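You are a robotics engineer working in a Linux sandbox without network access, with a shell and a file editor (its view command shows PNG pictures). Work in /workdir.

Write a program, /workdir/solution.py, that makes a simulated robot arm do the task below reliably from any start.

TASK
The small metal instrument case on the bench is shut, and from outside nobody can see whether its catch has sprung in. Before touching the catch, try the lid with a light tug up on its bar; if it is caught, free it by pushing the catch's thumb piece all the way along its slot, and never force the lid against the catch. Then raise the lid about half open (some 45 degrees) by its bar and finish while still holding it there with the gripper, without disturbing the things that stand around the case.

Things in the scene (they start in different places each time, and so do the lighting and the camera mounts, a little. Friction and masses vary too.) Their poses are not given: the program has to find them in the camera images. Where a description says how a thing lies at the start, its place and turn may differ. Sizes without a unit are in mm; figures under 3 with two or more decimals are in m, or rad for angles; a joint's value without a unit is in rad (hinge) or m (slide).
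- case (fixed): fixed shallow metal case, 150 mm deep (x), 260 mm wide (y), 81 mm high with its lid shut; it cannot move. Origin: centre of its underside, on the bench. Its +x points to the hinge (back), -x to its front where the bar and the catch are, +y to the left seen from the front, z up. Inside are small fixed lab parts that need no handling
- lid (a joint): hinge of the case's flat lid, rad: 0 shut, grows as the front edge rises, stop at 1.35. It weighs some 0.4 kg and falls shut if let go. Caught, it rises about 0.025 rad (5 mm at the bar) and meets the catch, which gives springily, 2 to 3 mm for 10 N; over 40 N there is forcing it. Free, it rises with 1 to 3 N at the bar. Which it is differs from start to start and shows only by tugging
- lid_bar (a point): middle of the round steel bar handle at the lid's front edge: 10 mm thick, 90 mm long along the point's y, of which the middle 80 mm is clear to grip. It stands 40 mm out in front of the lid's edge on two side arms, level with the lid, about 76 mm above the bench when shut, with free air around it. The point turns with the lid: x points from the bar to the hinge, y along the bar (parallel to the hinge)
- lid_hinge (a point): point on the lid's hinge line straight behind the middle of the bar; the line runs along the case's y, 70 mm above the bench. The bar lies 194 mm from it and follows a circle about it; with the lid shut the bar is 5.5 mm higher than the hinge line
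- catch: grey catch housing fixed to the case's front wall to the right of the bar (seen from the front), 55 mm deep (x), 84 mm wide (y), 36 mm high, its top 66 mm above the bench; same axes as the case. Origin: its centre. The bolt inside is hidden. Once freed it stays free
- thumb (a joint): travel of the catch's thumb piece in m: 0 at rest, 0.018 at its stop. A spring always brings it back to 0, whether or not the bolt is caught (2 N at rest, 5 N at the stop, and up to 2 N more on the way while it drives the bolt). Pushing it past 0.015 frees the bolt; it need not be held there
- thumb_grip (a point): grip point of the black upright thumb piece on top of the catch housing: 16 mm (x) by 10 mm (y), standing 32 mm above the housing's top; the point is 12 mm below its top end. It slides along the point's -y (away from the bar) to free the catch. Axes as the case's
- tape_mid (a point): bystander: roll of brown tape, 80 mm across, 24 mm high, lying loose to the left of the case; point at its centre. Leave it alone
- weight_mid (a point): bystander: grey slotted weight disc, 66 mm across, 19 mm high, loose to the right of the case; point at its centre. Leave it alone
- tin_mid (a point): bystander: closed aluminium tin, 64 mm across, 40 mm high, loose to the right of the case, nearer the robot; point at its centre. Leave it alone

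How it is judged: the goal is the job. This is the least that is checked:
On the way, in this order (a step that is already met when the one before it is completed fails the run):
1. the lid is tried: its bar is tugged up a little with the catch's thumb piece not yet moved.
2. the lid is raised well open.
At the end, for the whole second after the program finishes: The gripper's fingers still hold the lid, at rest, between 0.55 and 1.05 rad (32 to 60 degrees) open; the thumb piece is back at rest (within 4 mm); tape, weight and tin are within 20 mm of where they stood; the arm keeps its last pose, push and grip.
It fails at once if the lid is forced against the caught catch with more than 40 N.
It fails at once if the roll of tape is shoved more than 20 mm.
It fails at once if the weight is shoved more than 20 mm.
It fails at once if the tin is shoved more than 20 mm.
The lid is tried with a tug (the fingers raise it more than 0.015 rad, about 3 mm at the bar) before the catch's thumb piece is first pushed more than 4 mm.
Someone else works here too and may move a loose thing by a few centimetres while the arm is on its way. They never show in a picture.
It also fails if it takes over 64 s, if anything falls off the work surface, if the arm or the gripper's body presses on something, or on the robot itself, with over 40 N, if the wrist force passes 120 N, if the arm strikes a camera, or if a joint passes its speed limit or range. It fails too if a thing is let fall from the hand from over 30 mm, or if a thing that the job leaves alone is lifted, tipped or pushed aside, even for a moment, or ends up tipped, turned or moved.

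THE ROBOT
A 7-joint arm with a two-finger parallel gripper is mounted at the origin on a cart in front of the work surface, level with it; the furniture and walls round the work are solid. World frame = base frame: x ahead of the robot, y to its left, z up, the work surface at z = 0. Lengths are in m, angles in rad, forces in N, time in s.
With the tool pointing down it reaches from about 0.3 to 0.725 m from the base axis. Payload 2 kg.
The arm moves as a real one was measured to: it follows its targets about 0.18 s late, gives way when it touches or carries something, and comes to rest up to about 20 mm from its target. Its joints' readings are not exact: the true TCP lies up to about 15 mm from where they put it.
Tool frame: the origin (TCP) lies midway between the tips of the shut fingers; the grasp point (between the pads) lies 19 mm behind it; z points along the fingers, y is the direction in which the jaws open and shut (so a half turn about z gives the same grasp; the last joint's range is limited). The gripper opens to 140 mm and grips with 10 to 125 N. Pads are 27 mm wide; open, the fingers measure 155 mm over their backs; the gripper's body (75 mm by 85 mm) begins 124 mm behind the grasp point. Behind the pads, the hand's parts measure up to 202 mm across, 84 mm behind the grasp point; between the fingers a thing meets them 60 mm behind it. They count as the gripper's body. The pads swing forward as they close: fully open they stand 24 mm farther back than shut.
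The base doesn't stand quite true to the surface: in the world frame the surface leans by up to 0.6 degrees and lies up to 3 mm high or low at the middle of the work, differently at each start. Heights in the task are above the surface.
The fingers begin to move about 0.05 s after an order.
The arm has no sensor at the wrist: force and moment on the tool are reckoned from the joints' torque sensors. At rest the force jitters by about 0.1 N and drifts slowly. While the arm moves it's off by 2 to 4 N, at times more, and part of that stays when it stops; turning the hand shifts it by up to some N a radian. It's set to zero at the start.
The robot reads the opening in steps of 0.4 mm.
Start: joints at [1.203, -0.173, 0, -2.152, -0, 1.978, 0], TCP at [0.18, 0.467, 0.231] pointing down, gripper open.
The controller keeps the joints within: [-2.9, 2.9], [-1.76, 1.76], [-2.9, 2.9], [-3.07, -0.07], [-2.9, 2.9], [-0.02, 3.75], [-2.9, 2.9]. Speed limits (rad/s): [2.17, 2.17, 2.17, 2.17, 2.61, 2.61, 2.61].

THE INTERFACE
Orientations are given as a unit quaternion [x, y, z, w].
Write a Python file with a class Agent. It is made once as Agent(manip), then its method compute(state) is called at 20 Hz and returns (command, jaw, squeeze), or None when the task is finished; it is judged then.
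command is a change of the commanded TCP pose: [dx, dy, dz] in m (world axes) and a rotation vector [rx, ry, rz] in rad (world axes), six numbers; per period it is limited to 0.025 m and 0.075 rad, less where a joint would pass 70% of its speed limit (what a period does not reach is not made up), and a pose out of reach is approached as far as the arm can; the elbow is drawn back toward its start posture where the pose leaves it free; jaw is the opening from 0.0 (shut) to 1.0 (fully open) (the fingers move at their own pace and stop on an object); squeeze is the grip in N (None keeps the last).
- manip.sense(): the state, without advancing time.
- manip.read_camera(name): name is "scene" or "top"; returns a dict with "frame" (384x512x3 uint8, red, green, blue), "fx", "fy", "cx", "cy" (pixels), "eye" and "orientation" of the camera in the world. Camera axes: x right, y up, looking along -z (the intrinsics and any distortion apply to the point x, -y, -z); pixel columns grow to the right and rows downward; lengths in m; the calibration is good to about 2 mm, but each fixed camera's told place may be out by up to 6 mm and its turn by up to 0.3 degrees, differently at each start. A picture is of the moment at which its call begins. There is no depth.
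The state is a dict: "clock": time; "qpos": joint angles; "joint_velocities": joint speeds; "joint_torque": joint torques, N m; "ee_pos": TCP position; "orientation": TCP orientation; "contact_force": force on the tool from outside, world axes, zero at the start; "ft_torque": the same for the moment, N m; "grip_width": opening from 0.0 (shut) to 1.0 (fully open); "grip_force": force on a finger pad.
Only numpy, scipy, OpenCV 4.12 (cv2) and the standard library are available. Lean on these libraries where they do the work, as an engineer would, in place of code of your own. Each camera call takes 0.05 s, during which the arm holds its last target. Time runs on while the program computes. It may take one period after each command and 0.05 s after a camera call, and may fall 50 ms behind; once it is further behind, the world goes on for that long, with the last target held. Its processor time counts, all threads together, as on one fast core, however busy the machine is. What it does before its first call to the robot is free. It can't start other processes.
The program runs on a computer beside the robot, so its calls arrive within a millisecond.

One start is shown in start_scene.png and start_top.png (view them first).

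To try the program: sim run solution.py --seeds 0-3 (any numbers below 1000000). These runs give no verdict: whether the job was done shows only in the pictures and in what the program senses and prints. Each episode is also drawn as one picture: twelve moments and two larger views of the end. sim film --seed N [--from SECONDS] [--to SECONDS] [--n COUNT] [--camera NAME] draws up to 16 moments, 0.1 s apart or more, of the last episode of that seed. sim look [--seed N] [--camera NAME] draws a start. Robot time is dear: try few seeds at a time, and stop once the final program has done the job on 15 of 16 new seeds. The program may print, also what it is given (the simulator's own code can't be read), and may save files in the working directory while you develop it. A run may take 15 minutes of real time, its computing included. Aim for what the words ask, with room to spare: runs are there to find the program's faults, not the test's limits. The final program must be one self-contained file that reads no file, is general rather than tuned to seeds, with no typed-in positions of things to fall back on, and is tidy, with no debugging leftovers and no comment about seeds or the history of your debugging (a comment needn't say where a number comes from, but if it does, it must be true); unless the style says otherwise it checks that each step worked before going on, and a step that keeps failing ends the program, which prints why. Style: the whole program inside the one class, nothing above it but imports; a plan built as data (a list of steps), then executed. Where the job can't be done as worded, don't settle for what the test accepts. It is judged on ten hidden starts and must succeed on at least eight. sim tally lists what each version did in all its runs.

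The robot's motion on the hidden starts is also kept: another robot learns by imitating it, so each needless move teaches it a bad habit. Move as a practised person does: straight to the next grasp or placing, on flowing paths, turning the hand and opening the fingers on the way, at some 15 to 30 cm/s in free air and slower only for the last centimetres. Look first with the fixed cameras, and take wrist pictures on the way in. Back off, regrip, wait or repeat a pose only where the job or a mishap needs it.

View /workdir/start_scene.png

View /workdir/start_top.png

```bash
cd /workdir; ls -la; sim --help; sim run --help; sim look --help; sim film --help; python -V; nproc
```

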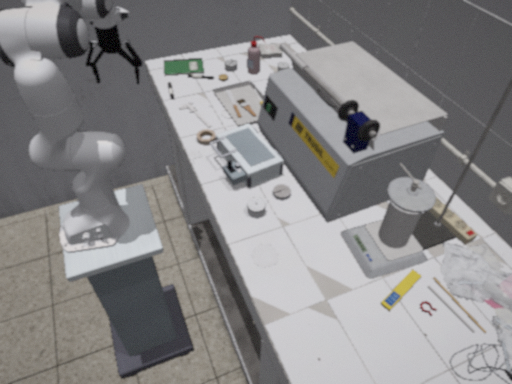

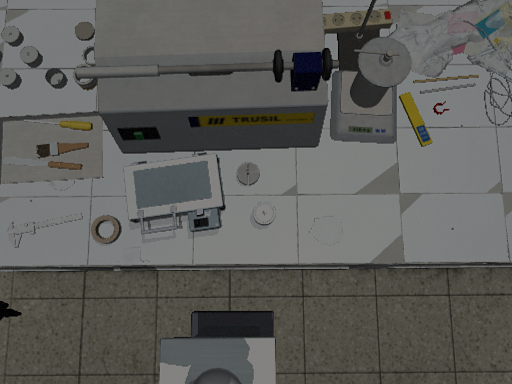

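```text
total 568
drwxr-xr-x  3 agent agent   4096 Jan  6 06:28 .
drwxr-xr-x 23 root  root    4096 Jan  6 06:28 ..
drwxr-xr-x  2 agent agent   4096 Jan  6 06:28 pics
-rw-r--r--  1 agent agent 302887 Jan  1  1970 start_scene.png
-rw-r--r--  1 agent agent 265777 Jan  1  1970 start_top.png
usage: sim [-h] {run,look,film,tally} ...

positional arguments:
  {run,look,film,tally}

options:
  -h, --help            show this help message and exit
usage: sim run [-h] [--seeds SEEDS] [--film] program

positional arguments:
  program

options:
  -h, --help     show this help message and exit
  --seeds SEEDS
  --film
usage: sim look [-h] [--seed SEED] [--camera CAMERA]

options:
  -h, --help       show this help message and exit
  --seed SEED
  --camera CAMERA
usage: sim film [-h] [--seed SEED] [--from START] [--to STOP] [--n N]
                [--camera CAMERA]

options:
  -h, --help       show this help message and exit
  --seed SEED
  --from START
  --to STOP
  --n N
  --camera CAMERA
Python 3.13.15
4
```

```bash
cd /workdir; mkdir -p data; cat > cap.py <<'E'
import numpy as np, pickle, os, glob
class Agent:
    def __init__(s, m):
        s.m=m
    def compute(s, st):
        d={n:s.m.read_camera(n) for n in ("scene","top")}
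        d['top2']=s.m.read_camera('top')
        d['st']=st
        k=len(glob.glob('/workdir/data/c*.pkl'))
        pickle.dump(d,open(f'/workdir/data/c{k:03d}.pkl','wb'))
        print(k,st)
        for n in ('scene','top'): print({a:b for a,b in d[n].items() if a!='frame'})
        return None
E
time sim run cap.py --seeds 0-1; ls data pics; sim look --seed 3 --camera top; ls pics
```

```text
seed 0: ran (1.45 s)
  peaks (forces smoothed over 0.04 s; joint_speed as a share of its limit): {'wrist_N': 0.03, 'joint_speed': 0.0}
  printed:
    1 {'clock': 0.0, 'qpos': array([ 1.20296933e+00, -1.69662049e-01,  5.91175492e-05, -2.15097757e+00,
           -1.80366111e-07,  1.97839674e+00,  5.80460580e-05]), 'joint_velocities': array([-0.00385462, -0.00169454, -0.00339695, -0.00012474,  0.00183064,
            0.00571766,  0.00053389]), 'joint_torque': array([ -0.09384399, -26.21029643,  -0.2355216 ,  24.07507277,
             0.65303898,   2.5844742 ,  -0.03597802]), 'ee_pos': array([0.17975161, 0.46652267, 0.22966812]), 'orientation': array([ 0.82449544,  0.56586671, -0.00120034,  0.00083007]), 'contact_force': array([0., 0., 0.]), 'ft_torque': array([-0.00224233, -0.00145042, -0.00337282]), 'grip_force': 0.0, 'grip_width': 1.0013142857142856}
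    {'fx': 403.0349358386346, 'fy': 403.0349358386346, 'cx': 257.9902229253837, 'cy': 189.37993515566234, 'eye': array([ 0.10810676, -1.02963521,  1.07414457]), 'orientation': array([ 0.37757   , -0.07150254, -0.20556015,  0.90004072])}
    {'fx': 475.1486028956424, 'fy': 475.1486028956424, 'cx': 256.3228163977102, 'cy': 190.25359446734757, 'eye': array([ 0.31514256, -0.09222008,  1.37830444]), 'orientation': array([ 0.06064132, -0.05815892, -0.703786  ,  0.70542572])}
seed 1: ran (1.45 s)
  peaks (forces smoothed over 0.04 s; joint_speed as a share of its limit): {'wrist_N': 0.06, 'joint_speed': 0.0}
  printed:
    0 {'clock': 0.0, 'qpos': array([ 1.20301712e+00, -1.69611582e-01,  6.94749605e-06, -2.15101303e+00,
            1.03372670e-05,  1.97849860e+00, -1.54045629e-05]), 'joint_velocities': array([-0.0033274 , -0.00047958,  0.00363425,  0.0023832 ,  0.00163739,
            0.00309599,  0.00188473]), 'joint_torque': array([ -0.23859791, -25.91824592,  -0.38682768,  24.17532696,
             0.68920397,   2.62288308,  -0.03583939]), 'ee_pos': array([0.17975516, 0.46653775, 0.22963501]), 'orientation': array([ 8.24476877e-01,  5.65893782e-01, -1.19902930e-03,  8.17910412e-04]), 'contact_force': array([0., 0., 0.]), 'ft_torque': array([ 0.00332833, -0.00761508,  0.002253  ]), 'grip_force': 0.0, 'grip_width': 1.0013142857142856}
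    {'fx': 403.0349358386346, 'fy': 403.0349358386346, 'cx': 257.9902229253837, 'cy': 189.37993515566234, 'eye': array([ 0.13304394, -1.00466556,  1.0828504 ]), 'orientation': array([ 0.37372594, -0.0780892 , -0.20080226,  0.9021693 ])}
    {'fx': 475.1486028956424, 'fy': 475.1486028956424, 'cx': 256.3228163977102, 'cy': 190.25359446734757, 'eye': array([ 0.32603882, -0.09448814,  1.37258821]), 'orientation': array([-0.04580028,  0.05000169,  0.71207016, -0.69882633])}
2 run
data:
c000.pkl
c001.pkl

pics:
picture: /workdir/pics/look_1.png
look_1.png

real	0m4.798s
user	0m0.016s
sys	0m0.008s
```

```bash
cd /workdir; rm data/*; cat > cap.py <<'E'
import numpy as np, pickle
class Agent:
    def __init__(s, m):
        s.m=m
    def compute(s, st):
        d={n:s.m.read_camera(n) for n in ("scene","top")}
        d['top2']=s.m.read_camera('top')
        d['st']=st
        k='%06d'%int(d['top']['eye'][0]*1e6)
        pickle.dump(d,open(f'/workdir/data/k{k}.pkl','wb'))
        print('KEY',k)
        return None
E
sim run cap.py --seeds 0-11 > log.txt; awk '/^seed/{s=$2; sub(":","",s)} /KEY/{print "mv data/k"$2".pkl data/s"s".pkl"}' log.txt | sh; ls data
cat > v.py <<'E'
import pickle,cv2,numpy as np
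from scipy.spatial.transform import Rotation as R
def proj(c,P):
    q=R.from_quat(c['orientation']).inv().apply(np.atleast_2d(P)-c['eye'])
    return np.c_[c['cx']+c['fx']*q[:,0]/-q[:,2],c['cy']+c['fy']*q[:,1]/q[:,2]]
if __name__=='__main__':
  for n,hw in (('top',90),('scene',70)):
    T=[]
    for s in range(12):
        d=pickle.load(open(f'data/s{s}.pkl','rb'));c=d[n]
        u,v=proj(c,[0.58,0.08,0.04])[0].astype(int)
        T.append(cv2.resize(c['frame'][v-hw*3//4:v+hw*3//4,u-hw:u+hw,::-1],(520,390),interpolation=cv2.INTER_CUBIC))
    cv2.imwrite(f'pics/{n}.png',np.vstack([np.hstack(T[i:i+3]) for i in range(0,12,3)]))
E
python v.py
```

View /workdir/pics/top.png

View /workdir/pics/scene.png

```text
s0.pkl
s1.pkl
s10.pkl
s11.pkl
s2.pkl
s3.pkl
s4.pkl
s5.pkl
s6.pkl
s7.pkl
s8.pkl
s9.pkl
```

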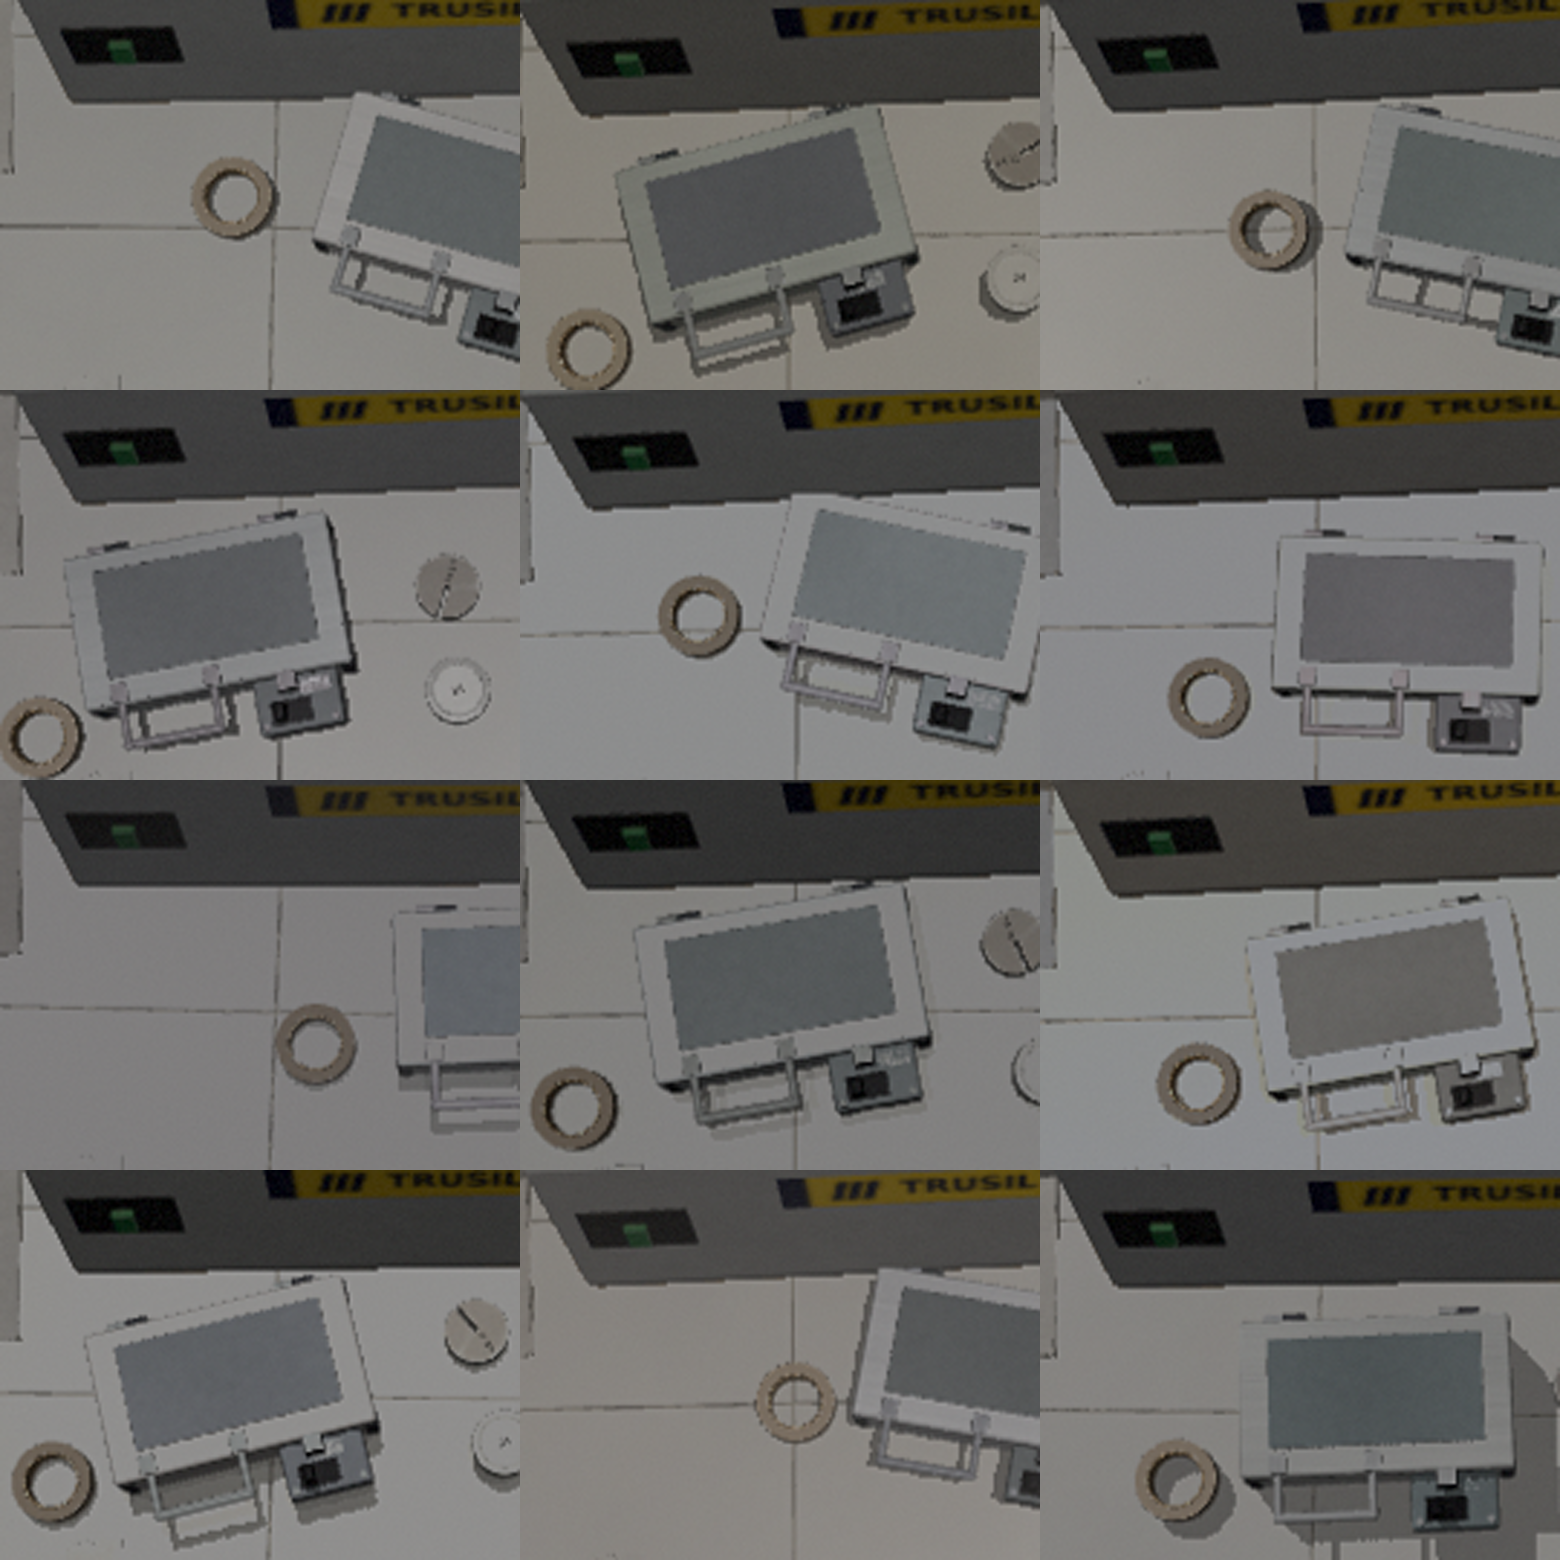

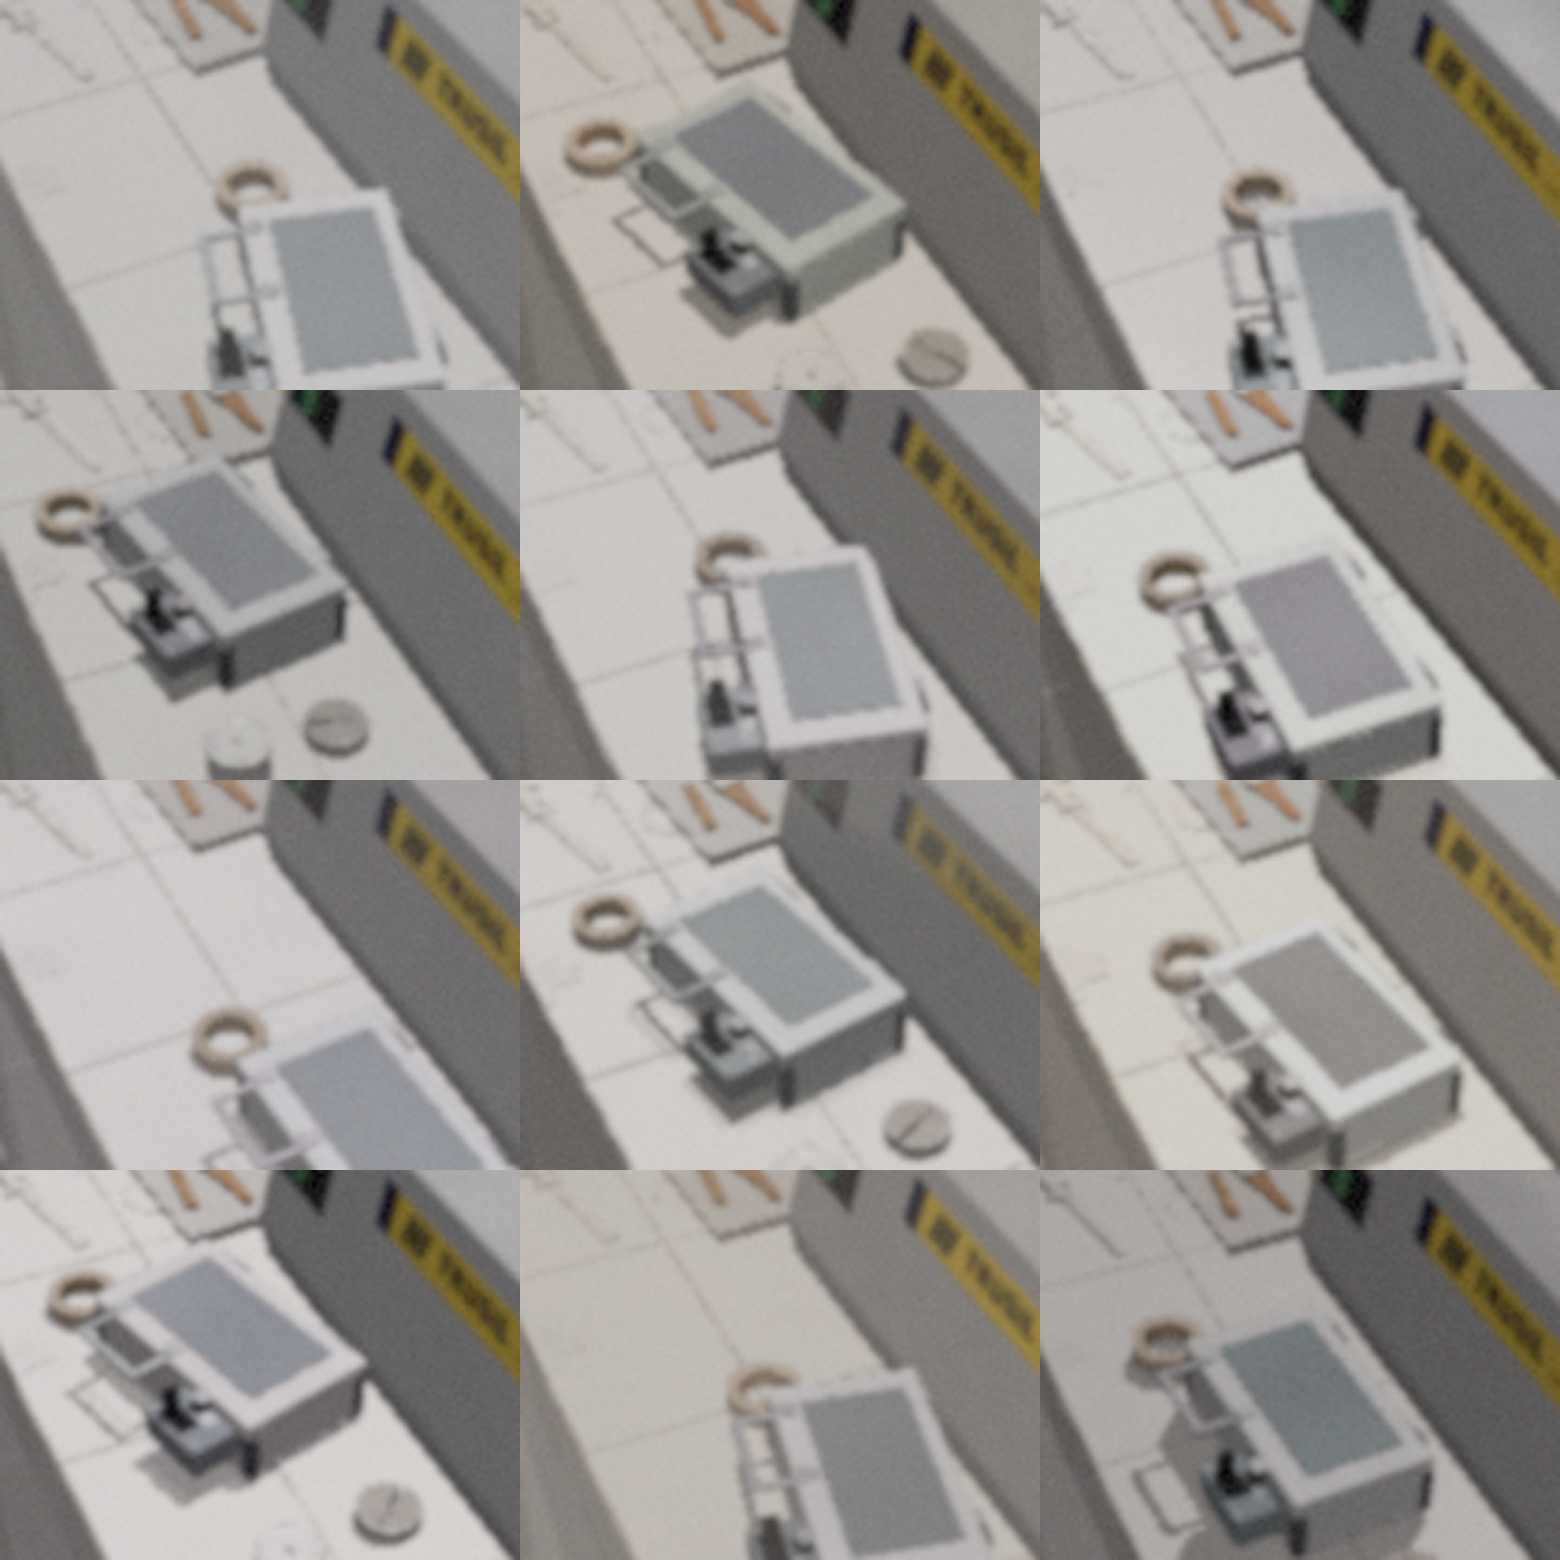

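```bash
cd /workdir; cat > v2.py <<'E'
import pickle,cv2,numpy as np
from v import proj
from scipy.optimize import least_squares
from scipy.ndimage import map_coordinates
def ortho(c,pose,xs,ys,z,img=None):
    X,Y=np.meshgrid(xs,ys,indexing='ij');cs,sn=np.cos(pose[2]),np.sin(pose[2])
    P=np.c_[(pose[0]+cs*X-sn*Y).ravel(),(pose[1]+sn*X+cs*Y).ravel(),np.full(X.size,z)]
    uv=proj(c,P).astype(np.float32).reshape(*X.shape,2)
    return cv2.remap(c['frame'] if img is None else img,uv[...,0],uv[...,1],cv2.INTER_CUBIC)
def find(c):
    xs=np.arange(.35,.85,.002);ys=np.arange(-.4,.4,.002)
    g=cv2.cvtColor(ortho(c,(0,0,0),xs,ys,.081),cv2.COLOR_RGB2GRAY).astype(np.float32)
    best=(-1,)
    for a in np.arange(-.5,.5,.03):
        X,Y=np.meshgrid(np.arange(-50,51)*.002,np.arange(-75,76)*.002,indexing='ij')
        x=np.cos(a)*X+np.sin(a)*Y;y=-np.sin(a)*X+np.cos(a)*Y
        t=1-((abs(x)<.054)&(abs(y)<.103)).astype(np.float32);m=((abs(x)<.07)&(abs(y)<.125)).astype(np.float32)
        r=np.nan_to_num(cv2.matchTemplate(g,t,cv2.TM_CCOEFF_NORMED,mask=m))
        i,j=np.unravel_index(r.argmax(),r.shape)
        if r[i,j]>best[0]:best=(r[i,j],xs[i+50],ys[j+75],a)
    return best
def refine(c,p):
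    g=cv2.cvtColor(c['frame'],cv2.COLOR_RGB2GRAY).astype(np.float32)
    xs=np.arange(-.068,.0681,.002);ys=np.arange(-.122,.1221,.002)
    o=ortho(c,p,xs,ys,.081,g);X,Y=np.meshgrid(xs,ys,indexing='ij')
    def f(q):
        x=np.cos(q[2])*(X-q[0])+np.sin(q[2])*(Y-q[1]);y=-np.sin(q[2])*(X-q[0])+np.cos(q[2])*(Y-q[1])
        s=lambda v:.5+.5*np.tanh(v/.002)
        return (q[5]+q[6]*s(q[3]-abs(x))*s(q[4]-abs(y))-o).ravel()
    q=least_squares(f,[0,0,0,.054,.103,o.max(),-30],loss='soft_l1',f_scale=4,x_scale=[.001]*2+[.01]+[.001]*2+[1,1]).x
    cs,sn=np.cos(p[2]),np.sin(p[2])
    return np.array([p[0]+cs*q[0]-sn*q[1],p[1]+sn*q[0]+cs*q[1],p[2]+q[2]]),q[3:]
if __name__=='__main__':
  np.set_printoptions(precision=4,suppress=True,linewidth=160)
  A={z:[] for z in (.081,.0755,.066,.098)};PS={}
  for s in range(12):
    d=pickle.load(open(f'data/s{s}.pkl','rb'))
    for n in('top','scene'):
        b=find(d[n]);p,q=refine(d[n],b[1:]);print(s,n[:3],round(float(b[0]),2),p,q);PS[s,n]=p
    for z in A:A[z].append(ortho(d['top'],PS[s,'top'],np.arange(.1,-.16,-.00025),np.arange(.16,-.16,-.00025),z))
  pickle.dump(PS,open('data/poses.pk','wb'))
  im=np.mean(A[.0755],0)[...,::-1]*1.6
  im=im.clip(0,255).astype(np.uint8).copy()
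  for k in range(-16,17,2):
    cv2.putText(im,str(k*10),(int((.16-k*.01)/.00025),15),0,.45,(0,0,255));cv2.line(im,(int((.16-k*.01)/.00025),0),(int((.16-k*.01)/.00025),1040),(0,0,255))
    cv2.putText(im,str(k*10),(0,int((.1-k*.01)/.00025)),0,.45,(0,0,255));cv2.line(im,(0,int((.1-k*.01)/.00025)),(1280,int((.1-k*.01)/.00025)),(0,0,255))
  cv2.imwrite('pics/mean.png',im)
E
python v2.py
```

View /workdir/pics/mean.png

```text
0 top 0.95 [ 0.5742 -0.1211 -0.2753] [  0.0535   0.1038 140.4544 -47.0694]
0 sce 0.94 [ 0.5719 -0.1133 -0.2776] [  0.0531   0.1053 193.7727 -45.4683]
1 top 0.96 [0.5628 0.0931 0.2503] [  0.0531   0.1033 119.8854 -41.2989]
1 sce 0.94 [0.5697 0.0879 0.2476] [  0.0524   0.1033 170.4919 -46.5003]
2 top 0.95 [ 0.5655 -0.1109 -0.2326] [  0.0539   0.1038 129.6711 -36.6292]
2 sce 0.92 [ 0.5585 -0.104  -0.229 ] [  0.053    0.1054 188.9767 -41.6128]
3 top 0.94 [0.5547 0.1297 0.1747] [  0.0538   0.1034 131.1735 -41.0606]
3 sce 0.94 [0.5518 0.1277 0.1766] [  0.053    0.102  173.1461 -41.8551]
4 top 0.93 [ 0.5722 -0.0465 -0.2402] [  0.0537   0.1036 141.3653 -31.8272]
4 sce 0.93 [ 0.5727 -0.0434 -0.2336] [  0.0528   0.1037 196.3036 -42.9232]
5 top 0.96 [ 0.5473 -0.0289 -0.0513] [  0.0535   0.1032 138.8577 -44.3474]
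5 sce 0.95 [ 0.5473 -0.0299 -0.0468] [  0.0526   0.1038 201.1048 -56.3184]
6 top 0.95 [ 0.5765 -0.1874  0.065 ] [  0.0543   0.1042 125.6996 -27.132 ]
6 sce 0.95 [ 0.579  -0.1781  0.0642] [  0.0532   0.1038 195.9802 -45.8222]
7 top 0.95 [0.5733 0.0776 0.1641] [  0.0539   0.1039 129.222  -42.1201]
7 sce 0.94 [0.5705 0.0802 0.1568] [  0.0535   0.1038 193.1673 -44.0337]
8 top 0.96 [ 0.5598 -0.0091  0.1412] [  0.0535   0.1036 143.0475 -45.221 ]
8 sce 0.95 [ 0.5662 -0.0096  0.1455] [  0.0528   0.1019 204.8194 -61.0269]
9 top 0.96 [0.5648 0.1089 0.2563] [  0.0535   0.1033 143.1659 -46.3796]
9 sce 0.95 [0.5567 0.1161 0.2533] [  0.053    0.1035 197.9722 -52.6779]
10 top 0.96 [ 0.5788 -0.1365 -0.1998] [  0.0531   0.1033 138.5804 -52.0752]
10 sce 0.95 [ 0.5848 -0.1298 -0.2013] [  0.0528   0.1039 179.0446 -48.0012]
11 top 0.96 [0.5498 0.0042 0.0555] [  0.0534   0.1028 126.115  -43.2464]
11 sce 0.94 [ 0.5484 -0.0012  0.0559] [  0.0526   0.1019 166.0559 -48.6605]
```

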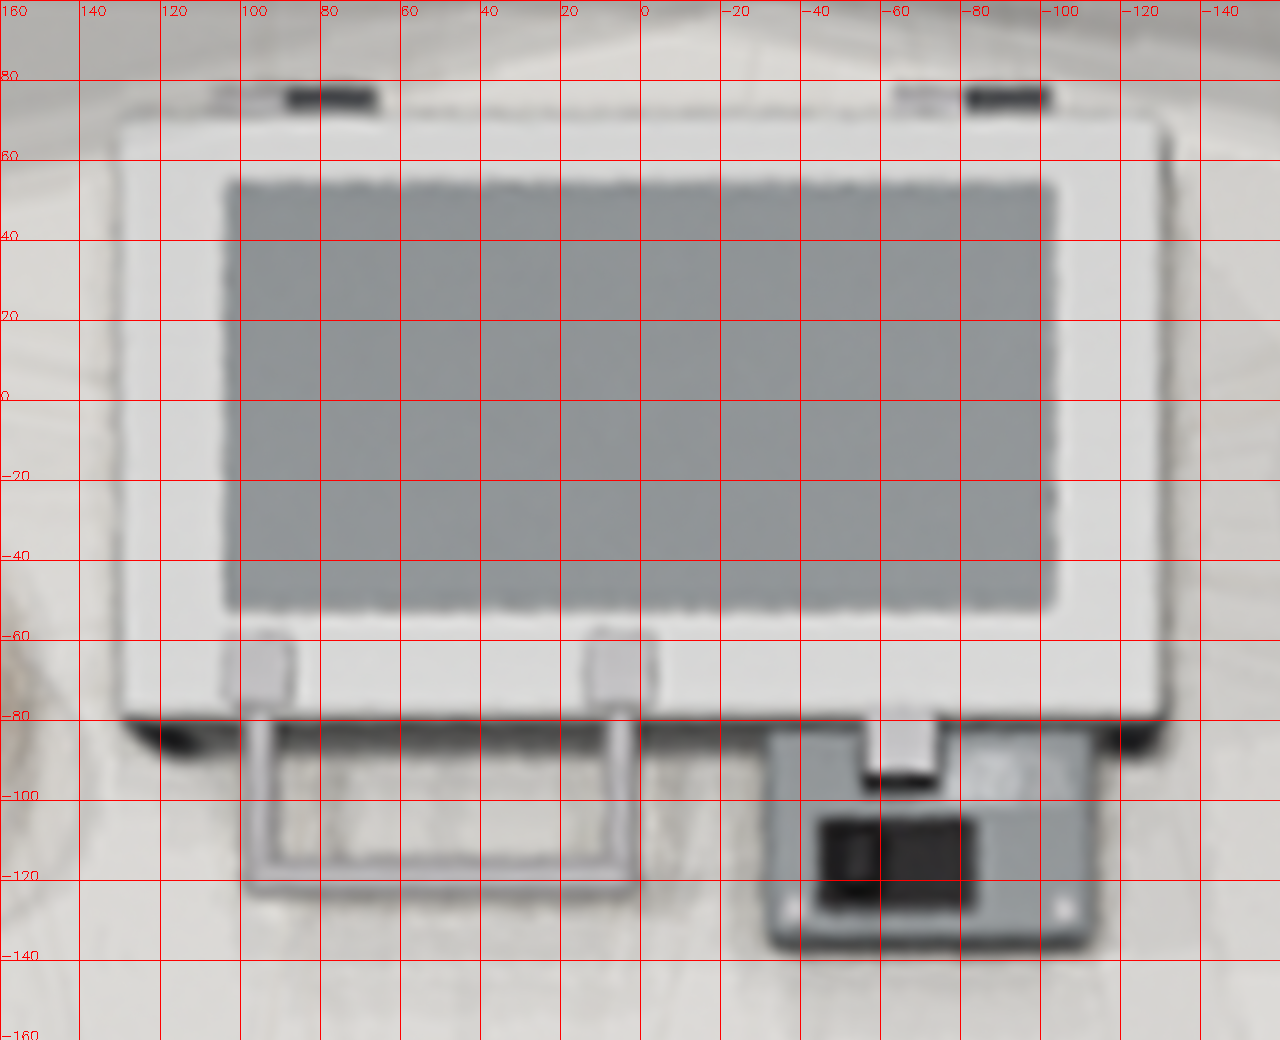

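```bash
cd /workdir; cat > ex1.py <<'E'
import numpy as np, pickle, cv2
from scipy.spatial.transform import Rotation as R
from scipy.optimize import least_squares
E
sed -n '4,6p' v.py >> ex1.py; sed -n '5,32p' v2.py | sed '/^if __name/,$d' >> ex1.py; cat >> ex1.py <<'E'
class Agent:
    def __init__(s,m): s.m=m; s.g=s.run(); s.log=[]; s.pics=[]
    def compute(s,st):
        s.st=st
        c=next(s.g,None)
        if c is None:
            k='%06d'%int(s.d['top']['eye'][0]*1e6);print('KEY',k)
            pickle.dump(dict(log=s.log,pics=s.pics,d=s.d,p=s.p),open(f'/workdir/data/k{k}.pkl','wb'))
        else: s.log.append((dict(st),s.cp.copy(),s.cr.as_quat()))
        return c
    def snap(s):
        for n in('scene','top'):
            st=s.m.sense();s.pics.append((n,st,s.m.read_camera(n)))
    def move(s,p,r,T,jaw,every=0):
        p0,r0=s.cp.copy(),s.cr;rv=(r*r0.inv()).as_rotvec();n=int(T*20)
        for i in range(1,n+1):
            u=i/n;u=u*u*(3-2*u)
            q=p0+u*(p-p0);rr=R.from_rotvec(u*rv)*r0
            c=np.r_[q-s.cp,(rr*s.cr.inv()).as_rotvec()];s.cp,s.cr=q,rr
            if every and i%every==0:s.snap()
            yield c,jaw,20
    def run(s):
        s.cp=s.st['ee_pos'].copy();s.cr=R.from_quat(s.st['orientation'])
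        s.d={n:s.m.read_camera(n) for n in('scene','top')}
        s.p={n:refine(c,find(c)[1:])[0] for n,c in s.d.items()}
        p=(s.p['top']+s.p['scene'])/2;C=R.from_euler('z',p[2]);o=np.r_[p[:2],0]
        r=C*R.from_matrix([[0,1,0],[1,0,0],[0,0,-1]])
        W=lambda *v:o+C.apply(v);j=36/140
        yield from s.move(W(-.119,.05,.16),r,2.5,j,8)
        yield from s.move(s.cp,r,1.,j);s.snap()
        yield from s.move(W(-.119,.05,.115),r,.6,j)
        yield from s.move(s.cp,r,1.5,j);s.snap()
        for d in([0,0,.005],[0,0,.005],[.005,0,0],[-.005,0,0],[0,-.005,0],[0,-.005,0]):
            yield from s.move(s.cp+d,r,.2,j)
            yield from s.move(s.cp,r,.7,j)
        yield from s.move(W(-.115,-.025,.13),r,.7,0)
        yield from s.move(s.cp,r,1.,0);s.snap()
E
cat > rn.sh <<'E'
sim run $1 --seeds $2 > log.txt; awk -v p=$3 '/^seed/{s=$2; sub(":","",s)} /KEY/{print "mv data/k"$2".pkl data/"p s".pkl"}' log.txt | sh; cat log.txt
E
sh rn.sh ex1.py 0-3 e
cat > v3.py <<'E'
import pickle,cv2,numpy as np
from v import proj
for n in('scene','top'):
  rows=[]
  for s in range(4):
    D=pickle.load(open(f'data/e{s}.pkl','rb'));T=[]
    for nn,st,c in D['pics']:
        if nn!=n:continue
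        u,v=proj(c,st['ee_pos'])[0];im=cv2.getRectSubPix(c['frame'],(61,81),(float(u),float(v-15)))
        im=cv2.resize(im[...,::-1],None,fx=3.5,fy=3.5,interpolation=cv2.INTER_CUBIC);cv2.circle(im,(int(30.5*3.5),int(55.5*3.5)),2,(0,0,255),-1);T.append(im)
    rows.append(np.hstack(T))
  cv2.imwrite(f'pics/{n}.png',np.vstack(rows))
E
python v3.py; python -c "import matplotlib; print('mpl')"
```

View /workdir/pics/scene.png

View /workdir/pics/top.png

```text
seed 0: stopped at 0.00 s: the program stopped with an error, or used up its computing time (0.0 s)
  peaks (forces smoothed over 0.04 s; joint_speed as a share of its limit): {'wrist_N': 0.0, 'joint_speed': 0.0}
  printed:
    Traceback (most recent call last):
      File "/workdir/ex1.py", line 4
        q=R.from_quat(c['orientation']).inv().apply(np.atleast_2d(P)-c['eye'])
    IndentationError: unexpected indent
seed 1: stopped at 0.00 s: the program stopped with an error, or used up its computing time (0.0 s)
  peaks (forces smoothed over 0.04 s; joint_speed as a share of its limit): {'wrist_N': 0.0, 'joint_speed': 0.0}
  printed:
    Traceback (most recent call last):
      File "/workdir/ex1.py", line 4
        q=R.from_quat(c['orientation']).inv().apply(np.atleast_2d(P)-c['eye'])
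    IndentationError: unexpected indent
seed 2: stopped at 0.00 s: the program stopped with an error, or used up its computing time (0.0 s)
  peaks (forces smoothed over 0.04 s; joint_speed as a share of its limit): {'wrist_N': 0.0, 'joint_speed': 0.0}
  printed:
    Traceback (most recent call last):
      File "/workdir/ex1.py", line 4
        q=R.from_quat(c['orientation']).inv().apply(np.atleast_2d(P)-c['eye'])
    IndentationError: unexpected indent
seed 3: stopped at 0.00 s: the program stopped with an error, or used up its computing time (0.0 s)
  peaks (forces smoothed over 0.04 s; joint_speed as a share of its limit): {'wrist_N': 0.0, 'joint_speed': 0.0}
  printed:
    Traceback (most recent call last):
      File "/workdir/ex1.py", line 4
        q=R.from_quat(c['orientation']).inv().apply(np.atleast_2d(P)-c['eye'])
    IndentationError: unexpected indent
4 run
Traceback (most recent call last):
  File "/workdir/v3.py", line 6, in <module>
    D=pickle.load(open(f'data/e{s}.pkl','rb'));T=[]
                  ~~~~^^^^^^^^^^^^^^^^^^^^^^^
FileNotFoundError: [Errno 2] No such file or directory: 'data/e0.pkl'
Traceback (most recent call last):
  File "<string>", line 1, in <module>
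    import matplotlib; print('mpl')
    ^^^^^^^^^^^^^^^^^
ModuleNotFoundError: No module named 'matplotlib'
```

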